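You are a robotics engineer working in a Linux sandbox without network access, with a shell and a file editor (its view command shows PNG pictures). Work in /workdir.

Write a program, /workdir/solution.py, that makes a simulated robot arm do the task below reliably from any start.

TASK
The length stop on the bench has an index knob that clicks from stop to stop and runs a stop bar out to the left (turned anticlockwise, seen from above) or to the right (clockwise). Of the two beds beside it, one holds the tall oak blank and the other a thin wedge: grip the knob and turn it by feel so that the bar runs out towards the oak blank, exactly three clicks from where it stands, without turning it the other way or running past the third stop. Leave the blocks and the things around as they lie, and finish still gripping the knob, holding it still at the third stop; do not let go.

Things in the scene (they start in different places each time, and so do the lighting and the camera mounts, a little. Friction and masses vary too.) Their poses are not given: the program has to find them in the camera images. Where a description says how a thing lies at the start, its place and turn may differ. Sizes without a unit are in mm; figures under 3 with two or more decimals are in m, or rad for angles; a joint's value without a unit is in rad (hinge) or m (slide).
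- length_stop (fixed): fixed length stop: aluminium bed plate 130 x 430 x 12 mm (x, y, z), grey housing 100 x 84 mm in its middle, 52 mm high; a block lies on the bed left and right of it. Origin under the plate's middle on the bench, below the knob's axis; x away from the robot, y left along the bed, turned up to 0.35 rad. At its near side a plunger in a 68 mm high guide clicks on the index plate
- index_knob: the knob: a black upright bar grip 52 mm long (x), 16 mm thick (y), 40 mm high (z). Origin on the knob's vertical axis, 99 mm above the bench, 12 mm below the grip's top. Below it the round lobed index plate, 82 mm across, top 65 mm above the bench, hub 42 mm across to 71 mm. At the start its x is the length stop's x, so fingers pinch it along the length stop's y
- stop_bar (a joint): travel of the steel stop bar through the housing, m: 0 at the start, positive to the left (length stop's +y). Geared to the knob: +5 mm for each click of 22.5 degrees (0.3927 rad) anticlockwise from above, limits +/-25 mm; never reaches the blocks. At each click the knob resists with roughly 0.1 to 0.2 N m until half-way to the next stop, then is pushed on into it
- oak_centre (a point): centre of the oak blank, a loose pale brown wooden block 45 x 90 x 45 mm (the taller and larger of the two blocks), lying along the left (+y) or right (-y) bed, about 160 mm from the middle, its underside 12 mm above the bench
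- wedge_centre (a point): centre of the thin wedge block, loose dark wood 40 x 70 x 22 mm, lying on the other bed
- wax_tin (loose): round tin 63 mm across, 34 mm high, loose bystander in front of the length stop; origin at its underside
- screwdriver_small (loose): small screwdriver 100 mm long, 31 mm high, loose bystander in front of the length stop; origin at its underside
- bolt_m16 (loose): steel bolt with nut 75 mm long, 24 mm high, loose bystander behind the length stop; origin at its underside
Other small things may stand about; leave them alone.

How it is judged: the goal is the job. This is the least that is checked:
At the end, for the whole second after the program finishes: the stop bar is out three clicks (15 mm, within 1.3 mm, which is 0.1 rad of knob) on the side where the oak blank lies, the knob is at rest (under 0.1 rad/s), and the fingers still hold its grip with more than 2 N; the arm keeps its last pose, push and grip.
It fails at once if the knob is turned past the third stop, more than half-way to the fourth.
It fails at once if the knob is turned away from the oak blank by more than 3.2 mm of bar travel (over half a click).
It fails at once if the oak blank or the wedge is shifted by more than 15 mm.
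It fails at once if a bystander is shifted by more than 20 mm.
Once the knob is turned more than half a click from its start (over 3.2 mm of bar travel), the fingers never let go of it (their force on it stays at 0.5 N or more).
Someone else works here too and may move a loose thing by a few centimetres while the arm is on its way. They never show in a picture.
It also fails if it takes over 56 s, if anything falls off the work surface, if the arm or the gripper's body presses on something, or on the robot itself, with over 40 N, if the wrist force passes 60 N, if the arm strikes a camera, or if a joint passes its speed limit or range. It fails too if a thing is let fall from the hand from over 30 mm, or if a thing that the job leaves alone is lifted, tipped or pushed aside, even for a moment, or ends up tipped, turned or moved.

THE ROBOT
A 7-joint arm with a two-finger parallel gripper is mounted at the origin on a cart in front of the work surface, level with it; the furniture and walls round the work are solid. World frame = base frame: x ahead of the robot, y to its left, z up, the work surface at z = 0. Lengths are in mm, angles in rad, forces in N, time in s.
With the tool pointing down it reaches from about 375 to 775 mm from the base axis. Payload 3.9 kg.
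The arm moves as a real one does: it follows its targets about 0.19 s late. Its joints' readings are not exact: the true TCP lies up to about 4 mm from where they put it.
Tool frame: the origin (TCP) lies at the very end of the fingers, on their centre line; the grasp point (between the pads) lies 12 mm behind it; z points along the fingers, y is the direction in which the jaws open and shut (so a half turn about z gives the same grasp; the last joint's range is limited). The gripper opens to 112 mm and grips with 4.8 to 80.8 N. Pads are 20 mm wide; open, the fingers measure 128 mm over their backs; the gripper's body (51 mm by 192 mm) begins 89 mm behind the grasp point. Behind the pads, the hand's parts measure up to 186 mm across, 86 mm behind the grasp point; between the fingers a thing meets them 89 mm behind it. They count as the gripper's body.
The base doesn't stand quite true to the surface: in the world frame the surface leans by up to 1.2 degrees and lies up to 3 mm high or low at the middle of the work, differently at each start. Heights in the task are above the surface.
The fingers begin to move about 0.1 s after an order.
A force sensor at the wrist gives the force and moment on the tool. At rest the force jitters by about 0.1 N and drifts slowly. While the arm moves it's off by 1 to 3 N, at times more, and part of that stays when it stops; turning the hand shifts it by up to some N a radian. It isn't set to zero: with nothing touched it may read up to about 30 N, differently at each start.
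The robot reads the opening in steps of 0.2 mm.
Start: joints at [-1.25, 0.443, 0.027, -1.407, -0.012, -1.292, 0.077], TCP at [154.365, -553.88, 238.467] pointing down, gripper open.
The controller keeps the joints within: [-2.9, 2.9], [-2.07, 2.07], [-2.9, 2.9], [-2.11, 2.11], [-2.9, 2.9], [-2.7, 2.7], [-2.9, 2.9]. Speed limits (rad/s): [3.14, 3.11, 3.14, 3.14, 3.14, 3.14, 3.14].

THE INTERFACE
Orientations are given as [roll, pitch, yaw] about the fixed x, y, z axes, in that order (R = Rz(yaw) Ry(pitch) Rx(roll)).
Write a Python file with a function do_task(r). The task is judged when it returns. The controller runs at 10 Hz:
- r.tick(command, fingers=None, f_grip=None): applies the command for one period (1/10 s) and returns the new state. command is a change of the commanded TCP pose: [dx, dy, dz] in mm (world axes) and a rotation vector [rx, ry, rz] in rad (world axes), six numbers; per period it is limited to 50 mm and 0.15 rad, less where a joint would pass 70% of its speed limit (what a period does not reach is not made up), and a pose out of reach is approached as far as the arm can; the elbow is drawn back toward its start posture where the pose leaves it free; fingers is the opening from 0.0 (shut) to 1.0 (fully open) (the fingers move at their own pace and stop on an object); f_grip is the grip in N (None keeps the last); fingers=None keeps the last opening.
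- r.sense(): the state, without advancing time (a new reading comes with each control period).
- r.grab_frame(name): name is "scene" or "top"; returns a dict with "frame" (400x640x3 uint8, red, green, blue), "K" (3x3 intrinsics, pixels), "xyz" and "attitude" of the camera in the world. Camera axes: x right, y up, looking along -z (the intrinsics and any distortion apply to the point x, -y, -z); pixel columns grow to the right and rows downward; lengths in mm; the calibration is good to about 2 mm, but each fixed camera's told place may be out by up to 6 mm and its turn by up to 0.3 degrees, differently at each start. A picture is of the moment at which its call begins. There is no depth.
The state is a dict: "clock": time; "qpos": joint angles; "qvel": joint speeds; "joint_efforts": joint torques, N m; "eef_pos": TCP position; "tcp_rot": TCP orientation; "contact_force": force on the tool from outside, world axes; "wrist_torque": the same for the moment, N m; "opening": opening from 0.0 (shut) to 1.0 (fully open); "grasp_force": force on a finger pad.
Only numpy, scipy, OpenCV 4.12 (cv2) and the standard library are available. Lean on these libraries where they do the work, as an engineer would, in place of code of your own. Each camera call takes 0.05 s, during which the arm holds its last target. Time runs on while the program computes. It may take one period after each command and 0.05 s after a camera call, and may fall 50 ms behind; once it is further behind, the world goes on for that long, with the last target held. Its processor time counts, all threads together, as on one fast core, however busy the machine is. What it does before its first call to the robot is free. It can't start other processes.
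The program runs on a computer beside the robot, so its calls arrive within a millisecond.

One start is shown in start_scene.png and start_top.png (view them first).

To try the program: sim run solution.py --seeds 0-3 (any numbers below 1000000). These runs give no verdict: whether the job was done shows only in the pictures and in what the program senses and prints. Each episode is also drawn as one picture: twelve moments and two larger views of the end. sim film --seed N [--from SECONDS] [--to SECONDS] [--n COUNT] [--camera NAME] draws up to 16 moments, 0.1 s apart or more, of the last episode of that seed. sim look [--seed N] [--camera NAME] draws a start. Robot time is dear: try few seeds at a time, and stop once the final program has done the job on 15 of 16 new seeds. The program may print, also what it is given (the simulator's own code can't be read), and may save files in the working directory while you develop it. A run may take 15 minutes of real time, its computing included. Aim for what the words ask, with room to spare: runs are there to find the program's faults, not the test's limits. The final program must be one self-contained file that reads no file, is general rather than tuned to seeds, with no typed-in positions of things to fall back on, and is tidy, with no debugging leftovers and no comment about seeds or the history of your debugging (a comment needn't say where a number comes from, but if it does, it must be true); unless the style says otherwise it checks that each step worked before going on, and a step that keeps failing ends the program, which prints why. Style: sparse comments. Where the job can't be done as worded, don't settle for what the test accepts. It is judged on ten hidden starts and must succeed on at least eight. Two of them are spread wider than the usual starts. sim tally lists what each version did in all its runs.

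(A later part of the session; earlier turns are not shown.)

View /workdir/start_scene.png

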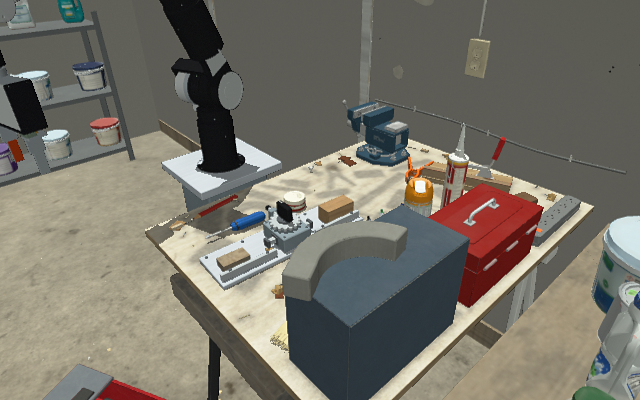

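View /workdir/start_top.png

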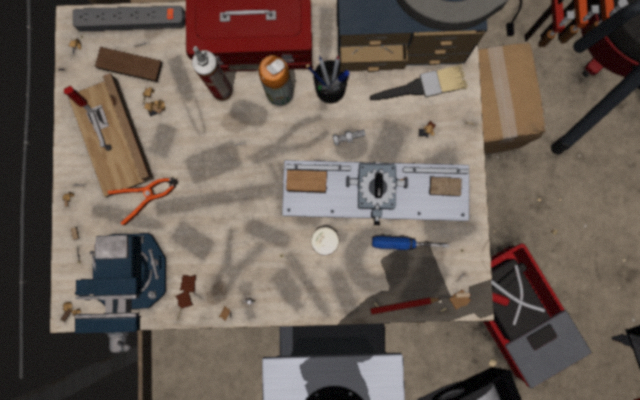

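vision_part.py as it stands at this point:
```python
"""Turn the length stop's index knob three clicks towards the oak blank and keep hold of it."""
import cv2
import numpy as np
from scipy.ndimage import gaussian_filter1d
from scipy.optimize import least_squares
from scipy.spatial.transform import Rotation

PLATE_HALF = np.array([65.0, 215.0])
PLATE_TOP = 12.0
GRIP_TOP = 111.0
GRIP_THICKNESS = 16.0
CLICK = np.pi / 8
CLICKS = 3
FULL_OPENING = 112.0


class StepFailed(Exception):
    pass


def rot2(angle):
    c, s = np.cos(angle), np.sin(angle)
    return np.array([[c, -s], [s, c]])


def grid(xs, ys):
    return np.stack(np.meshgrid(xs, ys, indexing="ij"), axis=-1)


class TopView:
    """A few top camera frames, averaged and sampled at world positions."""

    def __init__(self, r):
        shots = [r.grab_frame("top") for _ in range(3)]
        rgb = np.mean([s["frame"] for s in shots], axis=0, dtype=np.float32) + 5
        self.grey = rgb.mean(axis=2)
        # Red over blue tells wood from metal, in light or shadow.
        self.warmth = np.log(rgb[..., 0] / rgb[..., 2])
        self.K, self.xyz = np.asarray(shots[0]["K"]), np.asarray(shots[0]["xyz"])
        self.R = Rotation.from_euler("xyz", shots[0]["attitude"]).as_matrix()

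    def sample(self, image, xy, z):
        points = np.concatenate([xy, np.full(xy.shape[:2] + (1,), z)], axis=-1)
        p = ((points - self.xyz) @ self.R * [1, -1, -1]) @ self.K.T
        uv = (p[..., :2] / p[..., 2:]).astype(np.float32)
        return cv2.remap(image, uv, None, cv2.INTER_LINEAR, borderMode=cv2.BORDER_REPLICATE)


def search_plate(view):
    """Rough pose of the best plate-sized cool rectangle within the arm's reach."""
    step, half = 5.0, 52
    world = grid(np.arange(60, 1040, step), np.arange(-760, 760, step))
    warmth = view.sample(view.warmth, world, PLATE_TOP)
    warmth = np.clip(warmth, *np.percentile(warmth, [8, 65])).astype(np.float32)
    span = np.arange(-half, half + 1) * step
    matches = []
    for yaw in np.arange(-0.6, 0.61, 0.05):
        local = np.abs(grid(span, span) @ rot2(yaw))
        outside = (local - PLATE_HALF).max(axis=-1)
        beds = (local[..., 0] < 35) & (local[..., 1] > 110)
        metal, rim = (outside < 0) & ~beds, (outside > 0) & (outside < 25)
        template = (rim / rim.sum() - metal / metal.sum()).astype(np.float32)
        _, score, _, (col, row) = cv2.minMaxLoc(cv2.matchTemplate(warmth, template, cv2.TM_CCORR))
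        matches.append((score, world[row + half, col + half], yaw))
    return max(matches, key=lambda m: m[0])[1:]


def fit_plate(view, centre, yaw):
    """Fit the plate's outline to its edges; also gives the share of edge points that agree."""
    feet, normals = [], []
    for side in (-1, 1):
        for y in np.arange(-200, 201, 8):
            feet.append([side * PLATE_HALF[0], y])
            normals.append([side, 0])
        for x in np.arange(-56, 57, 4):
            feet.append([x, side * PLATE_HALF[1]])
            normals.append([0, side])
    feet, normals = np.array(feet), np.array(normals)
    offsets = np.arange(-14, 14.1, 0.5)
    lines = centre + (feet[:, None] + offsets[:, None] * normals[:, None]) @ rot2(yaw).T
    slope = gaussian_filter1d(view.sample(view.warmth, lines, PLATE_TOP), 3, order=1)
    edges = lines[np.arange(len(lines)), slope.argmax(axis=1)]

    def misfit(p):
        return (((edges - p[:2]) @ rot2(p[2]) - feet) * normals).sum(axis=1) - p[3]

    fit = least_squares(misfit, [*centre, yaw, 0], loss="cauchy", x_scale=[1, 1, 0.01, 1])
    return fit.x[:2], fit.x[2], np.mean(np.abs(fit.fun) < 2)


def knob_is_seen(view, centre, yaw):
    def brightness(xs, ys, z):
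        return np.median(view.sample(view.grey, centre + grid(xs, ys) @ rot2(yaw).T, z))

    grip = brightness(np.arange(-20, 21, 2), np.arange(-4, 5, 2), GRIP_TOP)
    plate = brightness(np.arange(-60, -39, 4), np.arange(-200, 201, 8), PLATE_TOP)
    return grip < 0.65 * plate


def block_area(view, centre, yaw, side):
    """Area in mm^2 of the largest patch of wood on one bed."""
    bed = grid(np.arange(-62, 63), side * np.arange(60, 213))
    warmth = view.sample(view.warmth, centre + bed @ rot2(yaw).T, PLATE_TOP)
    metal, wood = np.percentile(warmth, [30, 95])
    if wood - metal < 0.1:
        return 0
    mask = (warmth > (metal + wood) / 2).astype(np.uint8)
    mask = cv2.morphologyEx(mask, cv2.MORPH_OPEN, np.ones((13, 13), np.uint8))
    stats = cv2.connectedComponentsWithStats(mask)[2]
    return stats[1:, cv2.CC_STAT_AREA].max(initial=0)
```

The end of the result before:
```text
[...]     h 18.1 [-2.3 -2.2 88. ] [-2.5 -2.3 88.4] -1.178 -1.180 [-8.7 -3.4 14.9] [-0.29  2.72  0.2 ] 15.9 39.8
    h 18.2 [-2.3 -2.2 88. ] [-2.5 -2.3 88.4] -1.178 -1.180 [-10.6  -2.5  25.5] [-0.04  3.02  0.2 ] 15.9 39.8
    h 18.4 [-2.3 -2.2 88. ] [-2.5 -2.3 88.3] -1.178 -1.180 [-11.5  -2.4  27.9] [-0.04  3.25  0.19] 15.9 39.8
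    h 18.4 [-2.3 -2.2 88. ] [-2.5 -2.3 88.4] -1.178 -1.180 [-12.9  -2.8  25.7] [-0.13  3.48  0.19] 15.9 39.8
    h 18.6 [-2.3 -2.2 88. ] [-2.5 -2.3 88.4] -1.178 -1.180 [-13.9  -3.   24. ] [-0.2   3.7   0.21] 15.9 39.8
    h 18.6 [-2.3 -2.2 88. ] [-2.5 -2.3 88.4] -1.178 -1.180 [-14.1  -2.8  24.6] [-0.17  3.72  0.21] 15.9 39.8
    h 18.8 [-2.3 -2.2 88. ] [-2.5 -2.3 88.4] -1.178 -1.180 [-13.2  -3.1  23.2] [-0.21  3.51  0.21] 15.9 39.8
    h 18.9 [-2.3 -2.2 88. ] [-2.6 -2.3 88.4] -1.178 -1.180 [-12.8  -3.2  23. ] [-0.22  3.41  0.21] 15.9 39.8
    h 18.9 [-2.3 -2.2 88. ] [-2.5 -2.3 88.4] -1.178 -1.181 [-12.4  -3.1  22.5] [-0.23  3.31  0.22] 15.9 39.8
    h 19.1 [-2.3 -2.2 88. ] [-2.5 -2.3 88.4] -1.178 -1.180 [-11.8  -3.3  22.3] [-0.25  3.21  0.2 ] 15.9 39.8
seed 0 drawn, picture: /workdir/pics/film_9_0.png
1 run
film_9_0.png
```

```bash
cd /workdir; python3 -c "
import pickle,numpy as np
np.set_printoptions(suppress=True,linewidth=200)
L=pickle.load(open('exp.pkl','rb'))
for a,b in((54,84),(len(L)-24,len(L))):
  q0=L[b-1][3]['qpos'];print(q0)
  for t,P,R,s in L[a:b]: print(t,(s['eef_pos']-P).round(2),((s['qpos']-q0)*1e3).round(1),s['joint_efforts'].round(1))
"; python3 -c "import matplotlib"
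```

View /workdir/pics/film_9_0.png

```text
[ 0.09286449  0.51917977  0.02425999 -1.72112365 -0.01614986 -0.89892266  0.46686773]
None [ 0.06 -0.31  8.54] [-73.3 -52.  100.8   2.9 -53.2 -60.3  47.2] [  9.7 -15.2  -7.3   5.1   1.3   1.4  -0.5]
None [ 0.02 -0.32  8.57] [-68.8 -45.7  94.7  -0.3 -51.2 -50.7  45.3] [  9.7 -15.5  -7.3   5.1   1.3   1.4  -0.5]
None [-0.01 -0.3   8.26] [-64.5 -39.3  88.8  -3.5 -49.1 -40.9  43.3] [  9.6 -15.9  -7.4   5.    1.3   1.4  -0.5]
None [-0.02 -0.31  7.67] [-60.3 -33.2  83.2  -6.5 -47.1 -31.5  41.5] [  9.6 -16.3  -7.4   5.    1.2   1.4  -0.5]
None [-0.03 -0.34  6.72] [-56.4 -27.3  77.8  -9.1 -45.  -22.7  39.6] [  9.6 -16.7  -7.4   5.    1.3   1.4  -0.5]
None [-0.05 -0.32  5.56] [-52.6 -22.1  72.8 -11.3 -42.9 -15.2  37.7] [  9.6 -17.2  -7.5   5.    1.3   1.3  -0.5]
None [-0.03 -0.3   4.16] [-49.1 -17.6  68.  -12.8 -40.8  -8.9  35.8] [  9.6 -17.6  -7.5   5.    1.3   1.3  -0.5]
None [-0.04 -0.33  2.61] [-45.8 -14.2  63.4 -13.7 -38.6  -4.4  33.8] [  9.6 -17.9  -7.5   5.    1.3   1.3  -0.5]
w [-0.03 -0.3   1.42] [-42.6 -11.9  59.2 -13.8 -36.3  -1.7  31.8] [  9.5 -17.9  -7.5   5.2   1.3   1.3  -0.5]
w [-0.24 -0.37  0.78] [-39.7 -10.6  55.1 -13.8 -34.   -0.5  29.8] [  9.5 -17.6  -7.6   6.4   1.3   1.3  -0.5]
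w [-0.67 -0.4   0.39] [-36.9  -9.7  51.2 -13.8 -31.6  -0.1  27.7] [  9.5 -17.4  -7.6   8.3   1.3   1.3  -0.5]
w [-1.15 -0.46  0.1 ] [-34.2  -9.1  47.5 -13.8 -29.4   0.   25.7] [  9.5 -17.3  -7.6  10.8   1.3   1.3  -0.5]
w [-1.63 -0.49 -0.21] [-31.7  -8.3  44.  -13.8 -27.2   0.   23.9] [  9.5 -17.3  -7.7  13.8   1.3   1.3  -0.5]
w [-2.06 -0.54 -0.44] [-29.2  -7.8  40.6 -13.8 -25.1   0.1  22. ] [  9.5 -17.3  -7.7  17.3   1.3   1.3  -0.5]
w [-1.62 -0.51 -0.26] [-26.8  -7.1  37.3 -12.3 -23.1   0.   20.3] [  9.5 -17.4  -7.7  16.5   1.3   1.2  -0.5]
w [-0.84 -0.4   0.13] [-24.5  -6.5  34.1 -10.2 -21.2   0.   18.5] [  9.5 -17.3  -7.7  16.4   1.3   1.1  -0.5]
c [-0.39 -0.36  0.36] [-22.3  -6.   31.   -8.8 -19.3   0.   16.9] [  9.5 -17.4  -7.8  16.4   1.3   1.1  -0.5]
c [-0.16 -0.34  0.46] [-20.1  -5.5  28.1  -7.7 -17.5   0.   15.3] [  9.5 -17.4  -7.8  16.4   1.3   1.   -0.5]
c [-0.02 -0.34  0.52] [-18.1  -4.9  25.2  -6.8 -15.7   0.   13.8] [  9.5 -17.4  -7.8  16.4   1.3   0.9  -0.5]
c [ 0.1  -0.27  0.57] [-16.1  -4.4  22.5  -6.  -14.    0.   12.3] [  9.5 -17.4  -7.8  16.5   1.3   0.7  -0.5]
c [ 0.18 -0.31  0.59] [-14.2  -3.9  19.8  -5.2 -12.4   0.   10.9] [  9.5 -17.5  -7.8  16.4   1.3   0.7  -0.5]
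c [ 0.23 -0.28  0.61] [-12.4  -3.4  17.3  -4.6 -10.8   0.    9.5] [  9.5 -17.5  -7.8  16.4   1.3   0.5  -0.5]
c [ 0.28 -0.28  0.62] [-10.7  -3.   14.9  -3.9  -9.3   0.    8.1] [  9.4 -17.5  -7.8  16.5   1.3   0.3  -0.5]
c [ 0.31 -0.25  0.6 ] [-8.9 -2.5 12.5 -3.3 -7.8  0.   6.8] [  9.4 -17.5  -7.9  16.4   1.3   0.1  -0.5]
c [ 0.33 -0.26  0.62] [-7.3 -2.1 10.2 -2.7 -6.4  0.   5.6] [  9.4 -17.5  -7.8  16.4   1.3  -0.   -0.5]
c [ 0.39 -0.27  0.65] [-5.8 -1.6  8.  -2.1 -5.   0.   4.4] [  9.4 -17.5  -7.9  16.4   1.3  -0.2  -0.5]
c [ 0.38 -0.27  0.61] [-4.3 -1.2  5.9 -1.6 -3.7 -0.   3.2] [  9.4 -17.6  -7.9  16.4   1.3  -0.4  -0.5]
c [ 0.44 -0.25  0.63] [-2.8 -0.8  3.9 -1.  -2.4  0.   2.1] [  9.4 -17.6  -7.9  16.4   1.3  -0.7  -0.5]
c [ 0.48 -0.25  0.63] [-1.4 -0.4  1.9 -0.5 -1.2  0.   1. ] [  9.4 -17.6  -7.9  16.4   1.3  -1.   -0.5]
c [ 0.51 -0.23  0.63] [0. 0. 0. 0. 0. 0. 0.] [  9.4 -17.6  -7.9  16.4   1.3  -1.2  -0.5]
[ 0.18598048  0.54840253 -0.11006427 -1.68980645  0.06864633 -0.9138283   1.57302496]
t [-0.07 -0.35  0.58] [  17.     3.6  -25.9    2.2   20.     5.3 -213. ] [ 10.  -20.1  -8.7  19.5   1.2   0.9   0.6]
t [-0.11 -0.32  0.57] [  17.7    3.8  -26.8    2.2   20.7    5.3 -193.9] [ 10.  -20.1  -8.7  19.5   1.1   1.    0.6]
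t [-0.14 -0.32  0.55] [  18.2    3.9  -27.7    2.3   21.3    5.3 -174.8] [ 10.  -20.2  -8.7  19.6   1.2   1.1   0.5]
t [-0.14 -0.25  0.58] [  18.8    4.   -28.6    2.4   21.9    5.3 -155.7] [ 10.  -20.2  -8.7  19.6   1.1   1.2   0.5]
t [-0.14 -0.21  0.58] [  19.3    4.1  -29.4    2.4   22.5    5.2 -136.7] [  9.9 -20.1  -8.8  19.8   1.    1.2   0.6]
t [-0.18 -0.23  0.56] [  19.8    4.3  -30.1    2.4   23.1    5.2 -117.6] [  9.9 -20.   -8.8  20.    1.    1.4   0.5]
t [-0.11 -0.18  0.56] [ 20.3   4.4 -30.9   2.5  23.7   5.2 -98.4] [  9.7 -20.1  -8.9  20.1   0.9   1.4   0.5]
t [-0.12 -0.14  0.55] [ 20.9   4.5 -31.6   2.5  24.2   5.1 -79.2] [  9.7 -20.   -8.9  20.1   0.9   1.5   0.5]
t [-0.06 -0.11  0.58] [ 21.3   4.5 -32.3   2.5  24.7   5.2 -60. ] [  9.6 -19.8  -9.   20.1   0.9   1.5   0.5]
h [-0.13 -0.1   0.61] [ 21.7   4.5 -32.9   2.5  25.2   5.1 -41.8] [  9.  -20.4  -8.5  19.7   0.8   1.5   0.4]
h [-0.19 -0.13  0.58] [ 21.6   4.5 -32.8   2.4  25.2   5.1 -30.8] [  3.8 -23.   -4.6  18.6  -0.    1.6   0.6]
h [-0.2  -0.13  0.58] [ 21.6   4.5 -32.9   2.4  25.1   5.  -24.8] [ -2.3 -26.    1.   17.2  -1.2   1.7   0.7]
h [-0.2  -0.1   0.59] [ 21.6   4.5 -32.6   2.4  24.8   5.  -20.9] [ -8.4 -29.1   5.3  15.8  -2.2   1.8   0.7]
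h [-0.19 -0.11  0.54] [ 20.8   4.4 -30.3   2.4  21.6   4.4 -18. ] [ -8.6 -32.1   5.9  14.3  -1.7   2.1   0.6]
h [-0.2  -0.09  0.44] [ 18.8   4.3 -27.    2.5  18.9   3.4 -15.8] [ -8.7 -35.    6.3  12.9  -1.6   2.6   0.7]
h [-0.21 -0.13  0.36] [ 16.6   4.2 -23.8   2.7  16.4   2.5 -13.7] [ -9.1 -37.8   6.7  11.5  -1.6   3.    0.7]
h [-0.2  -0.12  0.33] [ 14.5   3.9 -20.6   2.7  14.    1.7 -11.7] [ -9.5 -37.3   6.9  10.2  -1.5   3.4   0.7]
h [-0.2  -0.14  0.36] [ 12.2   3.5 -17.5   2.6  11.8   1.   -9.9] [ -9.1 -39.3   7.    8.9  -1.6   3.8   0.7]
h [-0.18 -0.12  0.39] [ 10.    3.  -14.3   2.5   9.7   0.3  -8.1] [ -9.  -40.3   7.    7.6  -1.6   4.1   0.7]
h [-0.19 -0.17  0.37] [  7.8   2.6 -11.3   2.3   7.7  -0.1  -6.4] [ -9.  -40.6   7.1   7.4  -1.6   4.3   0.7]
h [-0.21 -0.15  0.39] [ 5.8  1.9 -8.3  1.7  5.6 -0.1 -4.7] [ -8.9 -40.4   7.    7.2  -1.6   4.4   0.7]
h [-0.23 -0.14  0.37] [ 3.8  1.2 -5.4  1.1  3.7 -0.1 -3.1] [ -8.9 -40.6   7.    7.1  -1.6   4.5   0.7]
h [-0.2  -0.15  0.39] [ 1.9  0.6 -2.7  0.6  1.8 -0.  -1.5] [ -8.9 -40.7   7.    6.9  -1.6   4.5   0.7]
h [-0.21 -0.16  0.39] [0. 0. 0. 0. 0. 0. 0.] [ -8.8 -40.7   7.    6.8  -1.6   4.6   0.7]
Traceback (most recent call last):
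  File "<string>", line 1, in <module>
    import matplotlib
ModuleNotFoundError: No module named 'matplotlib'
```

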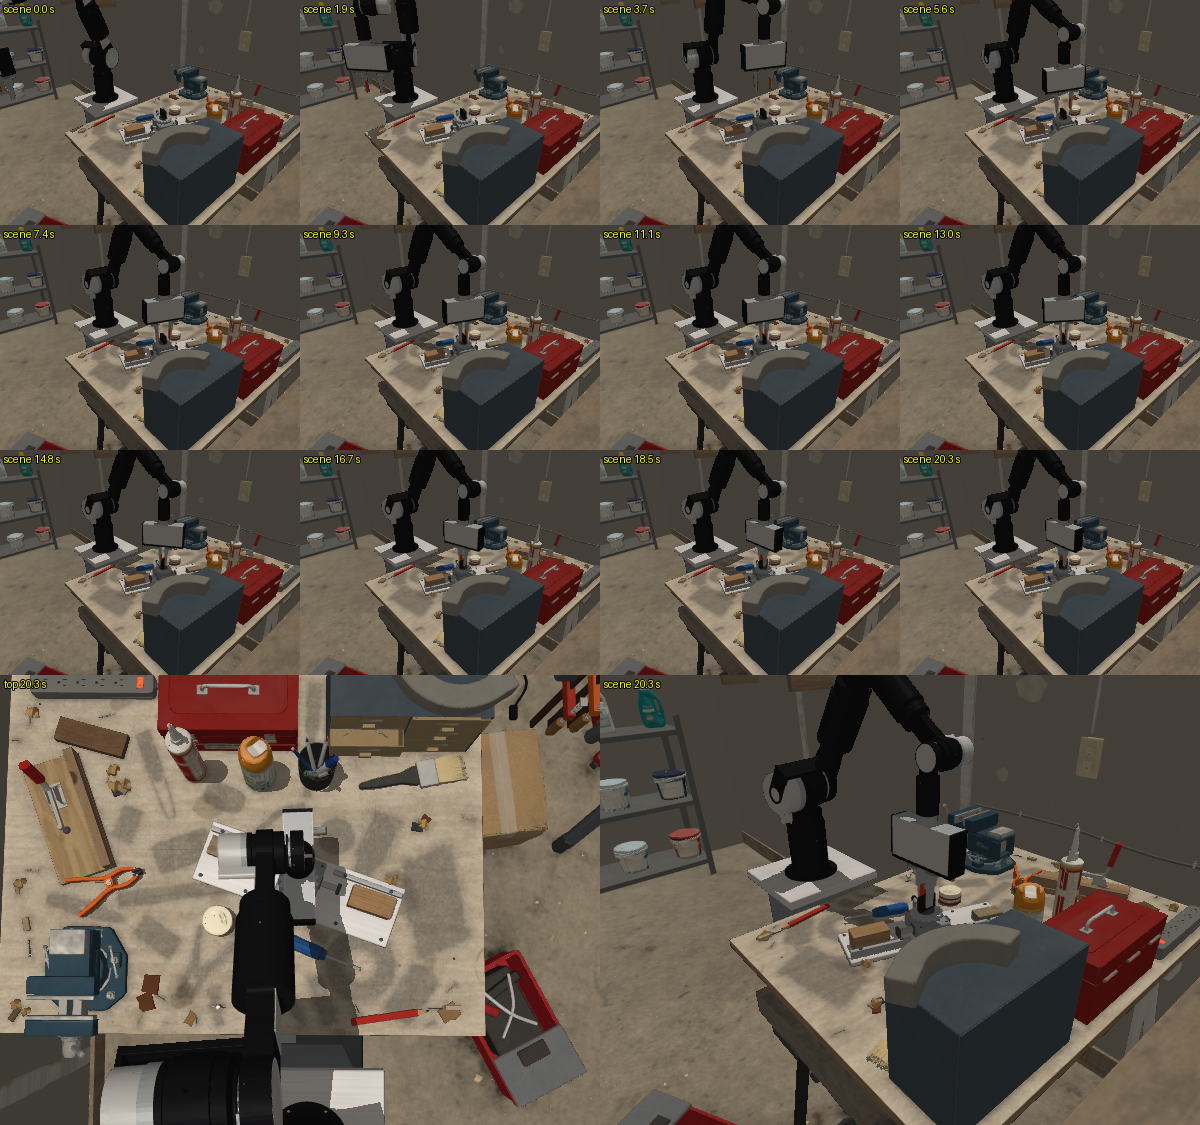

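```bash
cd /workdir; python3 - <<'E'
s=open('vision_part.py').read()
s=s.replace('''FULL_OPENING = 112.0
''','''
FULL_OPENING = 112.0
APPROACH_OPENING = 70.0
HOVER_HEIGHT = GRIP_TOP + 15
GRASP_HEIGHT = GRIP_TOP - 24
TOUCH_GRIP, TURN_GRIP, HOLD_GRIP = 6.0, 40.0, 25.0
TURN_STEP, CREEP_STEP = 0.015, 0.004
STOP_TORQUE_RISE = 0.07
''')
s+='''

def survey(r):
    """The knob's position and yaw, and the side of the oak blank (+1 left, -1 right)."""
    for _ in range(3):
        view = TopView(r)
        centre, yaw, agreement = fit_plate(view, *search_plate(view))
        if agreement < 0.5 or not knob_is_seen(view, centre, yaw):
            problem = "the length stop was not found in the top view"
            continue
        left, right = (block_area(view, centre, yaw, side) for side in (1, -1))
        if max(left, right) > max(2500, 1.15 * min(left, right)):
            return centre, yaw, 1 if left > right else -1
        problem = f"cannot tell oak from wedge (left {left} mm^2, right {right} mm^2)"
    raise StepFailed(problem)


class Arm:
    """The robot, with its commanded pose and a zeroed wrist force."""

    def __init__(self, r):
        self.r = r
        self.state = r.sense()
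        self.target = np.array(self.state["eef_pos"])
        self.attitude = Rotation.from_euler("xyz", self.state["tcp_rot"])
        self.bias = np.array(self.state["contact_force"])

    @property
    def force(self):
        return self.state["contact_force"] - self.bias

    @property
    def yaw(self):
        return self.state["tcp_rot"][2]

    @property
    def target_yaw(self):
        return self.attitude.as_euler("xyz")[2]

    @property
    def jaw_axis(self):
        return np.array([-np.sin(self.yaw), np.cos(self.yaw), 0])

    @property
    def gap(self):
        return self.state["opening"] * FULL_OPENING

    def tick(self, shift=(0, 0, 0), turn=(0, 0, 0), gap=None, grip=None):
        self.target = self.target + shift
        self.attitude = Rotation.from_rotvec(turn) * self.attitude
        fingers = None if gap is None else gap / FULL_OPENING
        self.state = self.r.tick([*shift, *turn], fingers=fingers, f_grip=grip)

    def move(self, position, yaw):
        shift = position - self.target
        turn = (Rotation.from_euler("xyz", [np.pi, 0, yaw]) * self.attitude.inv()).as_rotvec()
        ticks = int(max(10, np.linalg.norm(shift) / 22, np.linalg.norm(turn) / 0.06))
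        for share in np.diff(-np.cos(np.linspace(0, np.pi, ticks + 1))) / 2:
            self.tick(share * shift, share * turn)
        for _ in range(4):
            self.tick()
        if np.linalg.norm(self.state["eef_pos"] - position) > 6 or abs(self.yaw - yaw) > 0.04:
            raise StepFailed(f"the arm did not reach {np.round(position)}")

    def zero_force(self):
        readings = []
        for _ in range(4):
            self.tick()
            readings.append(self.state["contact_force"])
        self.bias = np.median(readings, axis=0)

    def give_way(self):
        return np.clip(0.03 * self.force, -1, 1)

    def holds_knob(self, grip):
        return abs(self.gap - GRIP_THICKNESS) < 1.5 and self.state["grasp_force"] > grip / 2

    def check_hold(self, grip):
        if not self.holds_knob(grip):
            raise StepFailed(f"the knob is not held squarely (jaws {self.gap:.1f} mm apart)")
        if np.linalg.norm(self.force) > 45:
            raise StepFailed("too much force on the wrist")


def straddle_knob(arm, centre, yaw):
    arm.tick(gap=APPROACH_OPENING)
    arm.move(np.append(centre, arm.target[2]), yaw)
    arm.move(np.append(centre, HOVER_HEIGHT), yaw)
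    arm.zero_force()
    for dz in np.diff(np.linspace(HOVER_HEIGHT, GRASP_HEIGHT, 30)):
        arm.tick([0, 0, dz])
        if np.linalg.norm(arm.force) > 10:
            arm.tick([0, 0, 8])
            raise StepFailed("the fingers met something on the way down")
    for _ in range(3):
        arm.tick()


def grip_knob(arm):
    """Close lightly, sliding the hand over when one finger touches first, then squeeze."""
    arm.zero_force()
    gap = arm.gap
    for _ in range(70):
        if gap < GRIP_THICKNESS and arm.holds_knob(TOUCH_GRIP):
            break
        push = arm.force @ arm.jaw_axis
        off_centre = max(arm.gap - GRIP_THICKNESS, 0) / 2
        slide = np.sign(push) * min(0.3 * off_centre, 1.2) if abs(push) > 2.5 else 0
        gap = max(gap - 2.5, 0)
        arm.tick(slide * arm.jaw_axis, gap=gap, grip=TOUCH_GRIP)
    else:
        raise StepFailed(f"the fingers did not close on the knob (jaws {arm.gap:.1f} mm apart)")
    for grip in np.minimum(TOUCH_GRIP + 4 * np.arange(14), TURN_GRIP):
        arm.tick(arm.give_way(), gap=0, grip=grip)
    arm.check_hold(TURN_GRIP)


def take_hold(r, arm):
    """Find and grip the knob, with one more try from a fresh look; gives the way to turn."""
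    lookout = arm.target, arm.yaw
    for last_try in (False, True):
        centre, yaw, side = survey(r)
        try:
            straddle_knob(arm, centre, yaw)
            grip_knob(arm)
            return side
        except StepFailed as problem:
            if last_try:
                raise
            print(f"Trying again: {problem}")
            for _ in range(8):
                arm.tick(gap=APPROACH_OPENING)
            arm.move(np.append(arm.target[:2], lookout[0][2]), arm.target_yaw)
            arm.move(*lookout)


class KnobTurn:
    """Turns the gripped knob and records its resistance; angles count towards the oak."""

    def __init__(self, arm, side):
        self.arm, self.side, self.start = arm, side, arm.yaw
        self.lever = 0.0
        self.angles, self.resistance = [], []

    def step(self, angle):
        arm, turn = self.arm, self.side * angle
        # A steady side force shows that the hand is off the axis and has to swing round it.
        self.lever = np.clip(self.lever + 8 * turn * (arm.force @ arm.jaw_axis), -25, 25)
        arm.tick(arm.give_way() + self.lever * turn * arm.jaw_axis, [0, 0, turn])
        arm.check_hold(TURN_GRIP)
        self.angles.append(self.side * (arm.yaw - self.start))
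        self.resistance.append(-self.side * arm.state["wrist_torque"][2])

    def go_to(self, angle, speed):
        way = angle - self.side * (self.arm.target_yaw - self.start)
        ticks = int(abs(way) / speed) + 1
        for _ in range(ticks):
            self.step(way / ticks)

    def stop_near(self, angle, window):
        """Angle at which the detent's push flipped to resistance, or None if it has not."""
        angles, resistance = np.array(self.angles), np.array(self.resistance)
        middles = (angles[3:] + angles[:-3]) / 2
        rise = (resistance[3:] - resistance[:-3]) * (np.abs(middles - angle) < window)
        if rise.max() < STOP_TORQUE_RISE:
            return None
        return middles[rise > 0.7 * rise.max()].mean()


def turn_knob(arm, side):
    turn = KnobTurn(arm, side)
    expected = CLICK
    for click in range(1, CLICKS):
        turn.go_to(expected + CLICK / 2, TURN_STEP)
        stop = turn.stop_near(expected, 0.12)
        if stop is None:
            raise StepFailed(f"click {click} was not felt")
        expected = stop + CLICK
    turn.go_to(expected - 0.06, TURN_STEP)
    while (stop := turn.stop_near(expected, 0.05)) is None:
        if turn.angles[-1] > expected + 0.05:
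            turn.go_to(expected, CREEP_STEP)
            raise StepFailed("the last click was not felt")
        turn.step(CREEP_STEP)
    turn.go_to(stop, CREEP_STEP)
    return turn.start + side * stop


def hold_still(arm, stop_yaw):
    """Let the arm shed its load on the knob, then check that it rests at the stop."""
    for _ in range(3):
        for _ in range(25):
            arm.tick(arm.give_way(), grip=HOLD_GRIP)
        yaw = arm.yaw
        for _ in range(5):
            arm.tick()
        arm.check_hold(HOLD_GRIP)
        resting = abs(arm.yaw - yaw) < 0.005 and np.linalg.norm(arm.force) < 10
        if resting and abs(arm.yaw - stop_yaw) < 0.03:
            return
    raise StepFailed("the hand did not come to rest at the stop")


def do_task(r):
    arm = Arm(r)
    try:
        side = take_hold(r, arm)
        hold_still(arm, turn_knob(arm, side))
    except StepFailed as problem:
        print(f"Stopped: {problem}")
    else:
        print(f"Holding the knob {CLICKS} clicks to the {'left' if side > 0 else 'right'}.")
'''
open('solution.py','w').write(s)
E
cat > dev_part.py <<'E'

import pickle
_do=do_task; _sv=survey; _sn=KnobTurn.stop_near; INFO={}
def survey(r):
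    c,y,s=_sv(r); INFO.update(c=c,y=y,s=s); print('survey',c.round(1),round(y,3),s)
    return c+rot2(y)@ERR[:2],y+ERR[2],s
def sn(self,a,w):
    x=_sn(self,a,w)
    if x is not None: print('stop %.3f (vs plate %.3f) lever %.1f ptp %.2f'%(x,x+self.side*(self.start-INFO['y']),self.lever,np.ptp(self.resistance[-16:])))
    return x
KnobTurn.stop_near=sn
class W:
    def __init__(s,r): s.r=r; s.L=[]; s.F=[]
    def sense(s): return s.r.sense()
    def grab_frame(s,n): f=s.r.grab_frame(n); s.F.append(f); return f
    def tick(s,c,**k): x=s.r.tick(c,**k); s.L.append((c,k,x)); return x
def do_task(r):
    w=W(r); _do(w); x=w.L[-1][2]
    print('end',((x['eef_pos'][:2]-INFO['c'])@rot2(INFO['y'])).round(1),round(x['tcp_rot'][2]-INFO['y'],3),round(x['opening']*112,1),round(x['grasp_force'],1))
    pickle.dump({'L':w.L,'top':w.F[:3],**INFO},open('data/r_%.0f_%.0f.pkl'%tuple(INFO['c']),'wb'))
E
cat > show.py <<'E'
import pickle,sys,numpy as np
from solution import rot2
np.set_printoptions(suppress=True,linewidth=200)
d=pickle.load(open(sys.argv[1],'rb'));L=d['L'];i0=next(i for i,l in enumerate(L) if l[1]['f_grip']);z=L[i0-1][2]
for c,k,s in L[i0::int(sys.argv[2])]:
    F=s['contact_force']-z['contact_force']
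    print('%.1f'%s['clock'],((s['eef_pos'][:2]-d['c'])@rot2(d['y'])).round(1),'%.1f %.3f'%(s['eef_pos'][2],s['tcp_rot'][2]-d['y']),np.r_[F[:2]@rot2(s['tcp_rot'][2]),F[2]].round(1),(s['wrist_torque']-z['wrist_torque']).round(2),'%.1f %.1f'%(s['opening']*112,s['grasp_force']))
E
(cat solution.py dev_part.py; echo 'ERR=np.zeros(3)')>dev.py; sim run dev.py --seeds 5-6
```

```text
seed 5: ran (26.85 s)
  peaks (forces smoothed over 0.04 s; joint_speed as a share of its limit): {'wrist_N': 27.72, 'joint_speed': 0.18}
  printed:
    survey [535.7 -31. ] -0.155 1
    stop 0.392 (vs plate 0.392) lever 0.6 ptp 0.26
    stop 0.787 (vs plate 0.787) lever -5.4 ptp 0.27
    stop 1.185 (vs plate 1.185) lever -7.2 ptp 0.16
    Holding the knob 3 clicks to the left.
    end [ 2.  -1.6] 1.185 15.9 25.0
seed 6: ran (26.45 s)
  peaks (forces smoothed over 0.04 s; joint_speed as a share of its limit): {'wrist_N': 25.35, 'joint_speed': 0.17}
  printed:
    survey [ 550.2 -103.5] -0.085 1
    stop 0.391 (vs plate 0.393) lever -0.2 ptp 0.24
    stop 0.786 (vs plate 0.788) lever -3.4 ptp 0.28
    stop 1.176 (vs plate 1.178) lever -7.4 ptp 0.17
    Holding the knob 3 clicks to the left.
    end [1.3 3.2] 1.178 15.9 25.2
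seed 5 drawn, picture: /workdir/pics/film_11_5.png
seed 6 drawn, picture: /workdir/pics/film_11_6.png
2 run
```

```bash
cd /workdir; python3 show.py data/r_536_-31.pkl 2; echo; python3 show.py data/r_550_-10?.pkl 3
```

View /workdir/pics/film_11_5.png

```text
9.1 [-1.  -0.5] 87.1 -0.000 [ 0.1 -0.1 -0.2] [0.01 0.   0.01] 70.1 0.0
9.2 [-1.3 -0.6] 86.9 -0.000 [0.2 0.  0. ] [ 0.01 -0.    0.  ] 65.6 0.0
9.4 [-0.6 -0.5] 87.2 -0.000 [-0.  -0.1 -0.2] [0.01 0.   0.  ] 60.4 0.0
9.7 [-0.1 -0.4] 87.5 -0.000 [ 0.3 -0.2  0.2] [0.02 0.   0.  ] 55.4 0.0
9.8 [ 0.2 -0.4] 87.6 -0.000 [ 0.2 -0.1  0. ] [ 0.    0.   -0.01] 50.4 0.0
10.1 [ 0.2 -0.3] 87.6 -0.000 [ 0.2 -0.  -0.1] [-0.  0. -0.] 45.5 0.0
10.2 [ 0.3 -0.3] 87.6 -0.000 [ 0.3 -0.1 -0.2] [ 0.01  0.   -0.  ] 40.5 0.0
10.4 [ 0.3 -0.3] 87.6 -0.000 [ 0.3  0.  -0.3] [0.01 0.   0.01] 35.5 0.0
10.7 [ 0.3 -0.3] 87.6 -0.000 [ 0.2  0.  -0.4] [ 0. -0. -0.] 30.5 0.0
10.8 [ 0.4 -0.3] 87.6 -0.000 [ 0.3  0.  -0.1] [ 0.01  0.   -0.  ] 25.6 0.0
11.1 [ 0.4 -0.3] 87.6 -0.000 [ 0.3 -0.1 -0.1] [ 0.  0. -0.] 20.6 0.0
11.2 [0.4 0.7] 87.6 0.000 [ 0.4  1.2 -0. ] [ 0.37 -0.11  0.06] 16.3 6.0
11.4 [0.4 0.7] 87.6 0.001 [-0.2  4.2 -0.6] [ 1.05 -0.11  0.08] 16.1 10.0
11.7 [0.4 0.7] 87.6 0.001 [ 0.7  4.5 -0.3] [ 1.18 -0.28  0.11] 16.1 17.9
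11.8 [0.4 0.7] 87.6 0.000 [ 0.2  4.9 -0.1] [ 1.36 -0.28  0.15] 16.1 25.9
12.1 [0.4 0.7] 87.6 0.000 [ 1.   4.9 -0.7] [ 1.38 -0.47  0.15] 15.9 33.8
12.2 [0.4 0.7] 87.6 0.000 [ 1.6  4.5 -1.1] [ 1.31 -0.58  0.17] 15.9 39.8
12.4 [0.4 0.6] 87.6 -0.000 [ 1.9  3.5 -1.1] [ 1.14 -0.62  0.16] 15.9 39.8
12.7 [0.4 0.7] 87.6 -0.000 [ 1.9  2.5 -0.2] [ 0.93 -0.59  0.17] 15.9 39.8
12.8 [0.4 0.7] 87.6 0.005 [1.7 2.2 0.6] [ 0.9  -0.6   0.01] 15.9 39.8
13.1 [0.4 0.7] 87.6 0.028 [ 1.1 -4.6  1.5] [-0.53 -0.39 -0.15] 15.9 39.8
13.2 [0.4 0.6] 87.5 0.059 [-1.6 -5.1 13.8] [-0.54  0.09 -0.12] 15.9 39.9
13.4 [0.4 0.5] 87.4 0.089 [-2.9 -3.6 25.1] [-0.18  0.34 -0.08] 15.9 39.9
13.7 [0.4 0.5] 87.5 0.118 [-2.2 -4.2 15.9] [-0.29  0.12 -0.04] 15.9 39.8
13.8 [0.4 0.4] 87.6 0.148 [-1.  -4.8  3.5] [-0.46 -0.2  -0.03] 15.9 39.8
14.1 [0.4 0.3] 87.7 0.178 [  6.3  -6.7 -13.1] [-0.81 -1.78  0.02] 15.9 39.8
14.2 [0.4 0.2] 87.7 0.207 [ 3.9 -4.9 -8.1] [-0.44 -1.24  0.05] 15.9 39.8
14.4 [0.4 0.1] 87.7 0.238 [  5.6  -4.5 -12.3] [-0.33 -1.71  0.09] 15.9 39.8
14.7 [0.5 0. ] 87.7 0.267 [ 3.4 -2.6 -6. ] [ 0.03 -1.12  0.11] 15.9 39.8
14.8 [ 0.5 -0.1] 87.7 0.297 [  4.1  -1.  -11.1] [ 0.48 -1.25  0.17] 15.9 39.7
15.1 [ 0.5 -0.2] 87.7 0.327 [  3.3   2.5 -12.3] [ 1.12 -0.96  0.21] 15.9 39.7
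15.2 [ 0.6 -0.3] 87.7 0.356 [ 0.8  5.3 -7.8] [ 1.7  -0.37  0.23] 15.9 39.7
15.4 [ 0.6 -0.3] 87.6 0.386 [ 0.6  5.4 -3.8] [ 1.72 -0.11  0.26] 15.9 39.8
15.7 [ 0.6 -0.4] 87.6 0.414 [-0.2  5.4 -1.1] [1.78 0.02 0.  ] 15.9 39.7
15.8 [ 0.7 -0.5] 87.6 0.443 [-0.   4.9 -0.5] [1.7  0.02 0.02] 15.9 39.7
16.1 [ 0.7 -0.5] 87.6 0.472 [-0.2  4.4 -0.7] [ 1.55 -0.02  0.06] 15.9 39.7
16.2 [ 0.8 -0.6] 87.6 0.502 [-0.5  4.   0.7] [1.52 0.08 0.09] 15.9 39.7
16.4 [ 0.8 -0.7] 87.6 0.532 [-0.2  4.   2.4] [1.5  0.17 0.11] 15.9 39.7
16.6 [ 0.9 -0.7] 87.6 0.561 [-1.   4.5  4.2] [1.48 0.31 0.13] 15.9 39.7
16.9 [ 0.9 -0.8] 87.6 0.591 [-1.6  3.6  4.9] [1.33 0.38 0.19] 15.9 39.7
17.1 [ 1.  -0.9] 87.6 0.620 [-1.4  2.1  4.4] [1.06 0.28 0.21] 15.9 39.7
17.2 [ 1.  -0.9] 87.6 0.649 [-0.7  0.1  2.7] [0.69 0.03 0.21] 15.9 39.8
17.4 [ 1.  -0.9] 87.6 0.678 [-0.8 -2.5 -1.1] [ 0.21 -0.33  0.25] 15.9 39.8
17.6 [ 1.1 -1. ] 87.6 0.707 [-0.8 -5.1 -4.3] [-0.25 -0.71  0.27] 15.9 39.8
17.9 [ 1.1 -1. ] 87.7 0.736 [-0.9 -6.  -3.9] [-0.36 -0.76  0.29] 15.9 39.8
18.1 [ 1.2 -1.1] 87.6 0.765 [-1.3 -5.5 -0.5] [-0.43 -0.51  0.32] 15.9 39.8
18.2 [ 1.2 -1.1] 87.6 0.793 [-2.9 -4.3  2. ] [-0.28 -0.28  0.08] 15.9 39.7
18.4 [ 1.3 -1.1] 87.6 0.823 [-3.4 -3.6  5.1] [-0.21 -0.1   0.08] 15.9 39.7
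18.6 [ 1.3 -1.2] 87.5 0.852 [-3.6 -2.6  7.3] [-0.09  0.04  0.12] 15.9 39.7
18.9 [ 1.4 -1.2] 87.6 0.881 [-2.8 -2.4  2. ] [-0.04 -0.05  0.14] 15.9 39.7
19.1 [ 1.5 -1.3] 87.6 0.911 [-0.3 -2.6  1.6] [ 0.3  -0.54  0.18] 15.9 39.7
19.2 [ 1.5 -1.4] 87.6 0.940 [ 1.9 -3.3 -4.6] [ 0.57 -0.94  0.19] 15.9 39.7
19.4 [ 1.5 -1.5] 87.6 0.969 [ 4.2 -4.7 -4.3] [ 0.7  -1.51  0.22] 15.9 39.7
19.6 [ 1.6 -1.5] 87.6 0.998 [ 4.6 -4.  -4.2] [ 0.86 -1.39  0.24] 15.9 39.7
19.9 [ 1.7 -1.5] 87.7 1.026 [ 4.5 -4.1 -3.7] [ 0.89 -1.4   0.27] 15.9 39.7
20.1 [ 1.7 -1.6] 87.7 1.054 [ 3.7 -4.4 -9.7] [ 0.78 -1.42  0.29] 15.9 39.8
20.2 [ 1.8 -1.6] 87.7 1.081 [  3.5  -4.3 -13.2] [ 0.75 -1.3   0.3 ] 15.9 39.8
20.4 [ 1.9 -1.7] 87.7 1.108 [  3.2  -2.1 -17.2] [ 0.96 -0.88  0.35] 15.9 39.8
20.6 [ 1.9 -1.7] 87.6 1.125 [-0.2  7.6  6.3] [1.52 1.26 0.39] 15.9 39.9
20.9 [ 2.  -1.8] 87.5 1.136 [ 2.2 11.   9. ] [2.32 1.6  0.4 ] 15.9 39.9
21.1 [ 2.  -1.7] 87.6 1.144 [5.5 8.6 1.5] [2.62 0.71 0.41] 15.9 39.9
21.2 [ 1.9 -1.8] 87.6 1.152 [ 6.2  4.4 -2.4] [2.24 0.   0.39] 15.9 39.9
21.4 [ 2.  -1.8] 87.6 1.160 [ 6.   2.9 -3.1] [ 2.05 -0.21  0.38] 15.9 39.9
21.6 [ 2.  -1.8] 87.6 1.168 [ 5.   3.1 -1.6] [ 1.9  -0.11  0.4 ] 15.9 39.9
21.9 [ 2.  -1.8] 87.6 1.176 [ 4.5  3.  -0.8] [ 1.78 -0.02  0.41] 15.9 39.9
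22.1 [ 2.  -1.8] 87.6 1.183 [ 3.8  2.6 -0.3] [1.65 0.   0.4 ] 15.9 39.9
22.2 [ 2.  -1.7] 87.6 1.191 [ 3.4  2.5 -0.3] [1.58 0.   0.25] 15.9 39.9
22.4 [ 2.  -1.7] 87.6 1.194 [2.7 2.1 1.2] [ 1.42 -0.02  0.17] 15.9 39.9
22.6 [ 2.  -1.7] 87.5 1.191 [1.2 3.3 6.5] [1.15 0.55 0.31] 15.9 25.0
22.9 [ 2.  -1.7] 87.5 1.189 [0.3 2.7 6.1] [0.92 0.55 0.38] 15.9 25.0
23.1 [ 2.  -1.7] 87.5 1.187 [-0.7  2.   5.8] [0.63 0.57 0.45] 15.9 25.0
23.2 [ 2.  -1.7] 87.6 1.185 [-1.9  1.2  5.5] [0.36 0.6  0.44] 15.9 25.0
23.4 [ 2.  -1.7] 87.5 1.185 [-2.8  0.7  4.6] [0.1  0.62 0.45] 15.9 25.0
23.6 [ 2.  -1.7] 87.6 1.184 [-4.5  0.1  4.2] [-0.23  0.67  0.45] 15.9 25.0
23.9 [ 2.  -1.6] 87.6 1.184 [-6.  -0.8  3.7] [-0.64  0.73  0.46] 15.9 25.0
24.1 [ 2.  -1.7] 87.6 1.184 [-5.8 -1.3  1.7] [-0.69  0.6   0.45] 15.9 25.0
24.2 [ 2.  -1.6] 87.6 1.184 [-5.6 -1.9  0.3] [-0.75  0.5   0.45] 15.9 25.0
24.4 [ 2.  -1.6] 87.6 1.185 [-5.5 -2.2 -0.7] [-0.76  0.43  0.44] 15.9 25.0
24.6 [ 2.  -1.6] 87.6 1.185 [-5.6 -2.4 -1.7] [-0.81  0.38  0.45] 15.9 25.0
24.9 [ 2.  -1.6] 87.6 1.185 [-5.4 -2.7 -2.3] [-0.81  0.37  0.44] 15.9 25.0
25.1 [ 2.  -1.6] 87.6 1.185 [-4.6 -1.9 -2. ] [-0.66  0.38  0.43] 15.9 25.0
25.2 [ 2.  -1.6] 87.6 1.185 [-4.2 -1.3 -1.4] [-0.47  0.43  0.42] 15.9 25.0
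25.4 [ 2.  -1.6] 87.6 1.185 [-3.5 -0.7 -0.8] [-0.28  0.47  0.43] 15.9 25.0

8.8 [-0.9 -0.3] 87.1 -0.000 [-0.  0. -0.] [ 0.    0.01 -0.  ] 70.1 0.0
9.2 [-1.4 -0.3] 86.8 -0.000 [ 0.   0.  -0.3] [-0.   -0.01  0.01] 63.0 0.0
9.4 [-0.1 -0.3] 87.4 -0.000 [ 0.3 -0.4 -0.5] [-0.01 -0.01  0.03] 55.4 0.0
9.8 [ 0.2 -0.3] 87.6 -0.000 [ 0.2 -0.6 -0.5] [-0.03 -0.01  0.03] 48.1 0.0
10.1 [ 0.3 -0.3] 87.6 -0.000 [ 0.4 -0.4 -0.3] [-0.02 -0.02  0.02] 40.5 0.0
10.3 [ 0.3 -0.3] 87.6 -0.000 [ 0.1 -0.3 -0.4] [-0.02 -0.    0.02] 32.9 0.0
10.7 [ 0.4 -0.3] 87.6 0.000 [ 0.3  0.3 -0.3] [ 0.2  -0.02  0.03] 25.6 0.5
10.9 [0.5 3.3] 87.5 0.002 [-2.9  6.9  5.8] [1.66 0.4  0.08] 18.0 3.6
11.2 [0.5 4.4] 87.6 0.003 [ 0.5  4.8 -0.1] [ 1.15 -0.3   0.13] 15.9 10.0
11.6 [0.4 4.3] 87.6 0.004 [ 3.4  4.  -4.2] [ 1.   -0.88  0.13] 15.9 22.0
11.8 [0.5 4.3] 87.5 0.004 [-1.1  4.8  1.5] [1.31 0.14 0.12] 15.9 34.0
12.2 [0.5 4.4] 87.6 0.004 [ 0.2  3.7 -0.5] [ 1.11 -0.12  0.1 ] 15.9 40.0
12.4 [0.5 4.3] 87.6 0.002 [ 0.7  4.6 -1.5] [ 1.31 -0.33  0.16] 15.9 40.0
12.8 [0.5 4.4] 87.6 0.014 [ 0.8  4.8 -1.4] [ 1.47 -0.36 -0.13] 15.9 40.0
13.1 [0.5 4.3] 87.5 0.059 [-5.4  0.   7.8] [ 0.65  1.12 -0.13] 15.9 40.1
13.3 [0.5 4.3] 87.4 0.103 [-8.2  1.6 22.2] [ 1.01  1.53 -0.08] 15.9 40.0
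13.7 [0.4 4.2] 87.5 0.147 [-0.3 -2.1  2.8] [ 0.24 -0.21 -0.05] 15.9 40.1
13.9 [0.4 4.1] 87.6 0.193 [ 5.  -5.4 -9.3] [-0.32 -1.42 -0.01] 15.9 40.1
14.2 [0.4 4. ] 87.6 0.238 [ 5.3 -5.9 -9.7] [-0.33 -1.49  0.03] 15.9 40.1
14.6 [0.5 4. ] 87.6 0.282 [ 4.4 -5.3 -8.4] [-0.21 -1.31  0.07] 15.9 40.1
14.8 [0.5 3.9] 87.6 0.327 [ 3.4 -4.3 -7. ] [-0.01 -1.11  0.12] 15.9 40.1
15.2 [0.5 3.9] 87.6 0.372 [ 2.8 -2.2 -4.7] [ 0.38 -0.75  0.15] 15.9 40.1
15.4 [0.6 3.8] 87.6 0.415 [ 0.1  1.5 -0.2] [ 1.11 -0.05 -0.08] 15.9 40.1
15.8 [0.6 3.7] 87.5 0.460 [-1.1  4.7  3.8] [ 1.71  0.55 -0.06] 15.9 40.1
16.1 [0.6 3.7] 87.5 0.505 [0.4 4.  1.2] [ 1.74  0.18 -0.  ] 15.9 40.1
16.4 [0.7 3.6] 87.6 0.549 [ 0.4  4.2 -0.3] [1.81 0.26 0.03] 15.9 40.1
16.6 [0.7 3.6] 87.6 0.593 [ 1.3  2.2 -2.8] [1.68 0.16 0.09] 15.9 40.1
16.9 [0.7 3.5] 87.6 0.636 [ 0.6  1.3 -3.3] [1.42 0.12 0.12] 15.9 40.2
17.2 [0.8 3.4] 87.6 0.680 [-0.2  0.2 -2.1] [1.11 0.17 0.15] 15.9 40.2
17.6 [0.8 3.4] 87.5 0.723 [-1.1 -1.5  0.2] [0.73 0.25 0.21] 15.9 40.2
17.9 [0.9 3.4] 87.5 0.767 [-2.3 -2.7  2.3] [0.32 0.25 0.24] 15.9 40.2
18.1 [0.9 3.4] 87.5 0.810 [-2.7 -3.9  2.7] [ 0.17  0.21 -0.  ] 15.9 40.3
18.4 [0.9 3.4] 87.5 0.854 [-3.5 -3.4  2.9] [0.09 0.35 0.04] 15.9 40.2
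18.8 [1.  3.3] 87.5 0.898 [-3.4 -1.4  1.9] [0.4  0.67 0.09] 15.9 40.2
19.1 [1.1 3.3] 87.6 0.941 [-0.5 -2.8 -1.4] [ 0.53 -0.05  0.13] 15.9 40.2
19.4 [1.1 3.2] 87.6 0.985 [ 2.5 -4.2 -2.1] [ 0.99 -0.61  0.19] 15.9 40.2
19.6 [1.1 3.2] 87.6 1.027 [ 2.9 -5.2 -1.6] [ 0.96 -0.84  0.21] 15.9 40.2
19.9 [1.1 3.1] 87.6 1.069 [ 3.1 -5.5 -8.2] [ 0.92 -0.88  0.27] 15.9 40.2
20.2 [1.2 3.1] 87.7 1.110 [  2.1  -5.2 -14.7] [ 0.85 -0.74  0.32] 15.9 40.2
20.6 [1.2 3.1] 87.7 1.133 [  0.3   0.1 -10.4] [1.13 0.34 0.33] 15.9 40.2
20.9 [1.3 3. ] 87.5 1.145 [5.  9.7 6. ] [3.05 1.48 0.35] 15.9 40.1
21.1 [1.2 3. ] 87.6 1.157 [ 5.1  3.  -2.5] [2.4  0.25 0.36] 15.9 40.1
21.4 [1.3 3.1] 87.6 1.168 [ 4.5  1.4 -2.6] [2.12 0.05 0.36] 15.9 40.1
21.8 [1.3 3. ] 87.6 1.180 [ 3.5  2.  -0.2] [2.02 0.29 0.34] 15.9 40.1
22.1 [1.3 3.1] 87.6 1.187 [ 3.3  1.7 -0.6] [1.87 0.31 0.13] 15.9 40.1
22.4 [1.2 3.1] 87.6 1.183 [ 2.6  1.3 -0.7] [1.43 0.2  0.28] 15.9 25.1
22.6 [1.3 3. ] 87.5 1.180 [1.2 3.7 5.4] [1.38 0.85 0.39] 15.9 25.1
22.9 [1.3 3.1] 87.5 1.178 [0.3 2.4 4. ] [1.07 0.66 0.41] 15.9 25.1
23.2 [1.3 3.1] 87.5 1.177 [-1.2  3.   5.6] [0.88 0.95 0.42] 15.9 25.1
23.6 [1.3 3.1] 87.5 1.177 [-2.7  2.4  5.2] [0.54 1.02 0.42] 15.9 25.2
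23.9 [1.3 3.1] 87.5 1.177 [-3.8  1.9  4.4] [0.26 1.07 0.42] 15.9 25.2
24.1 [1.3 3.2] 87.5 1.177 [-6.4  1.6  3.9] [-0.29  1.25  0.42] 15.9 25.2
24.4 [1.3 3.2] 87.6 1.177 [-6.9  0.   0.5] [-0.53  1.05  0.42] 15.9 25.2
24.8 [1.3 3.2] 87.6 1.177 [-6.6 -1.3 -2.3] [-0.65  0.83  0.4 ] 15.9 25.2
25.1 [1.3 3.2] 87.6 1.178 [-6.7 -1.5 -3.2] [-0.69  0.77  0.4 ] 15.9 25.2
```

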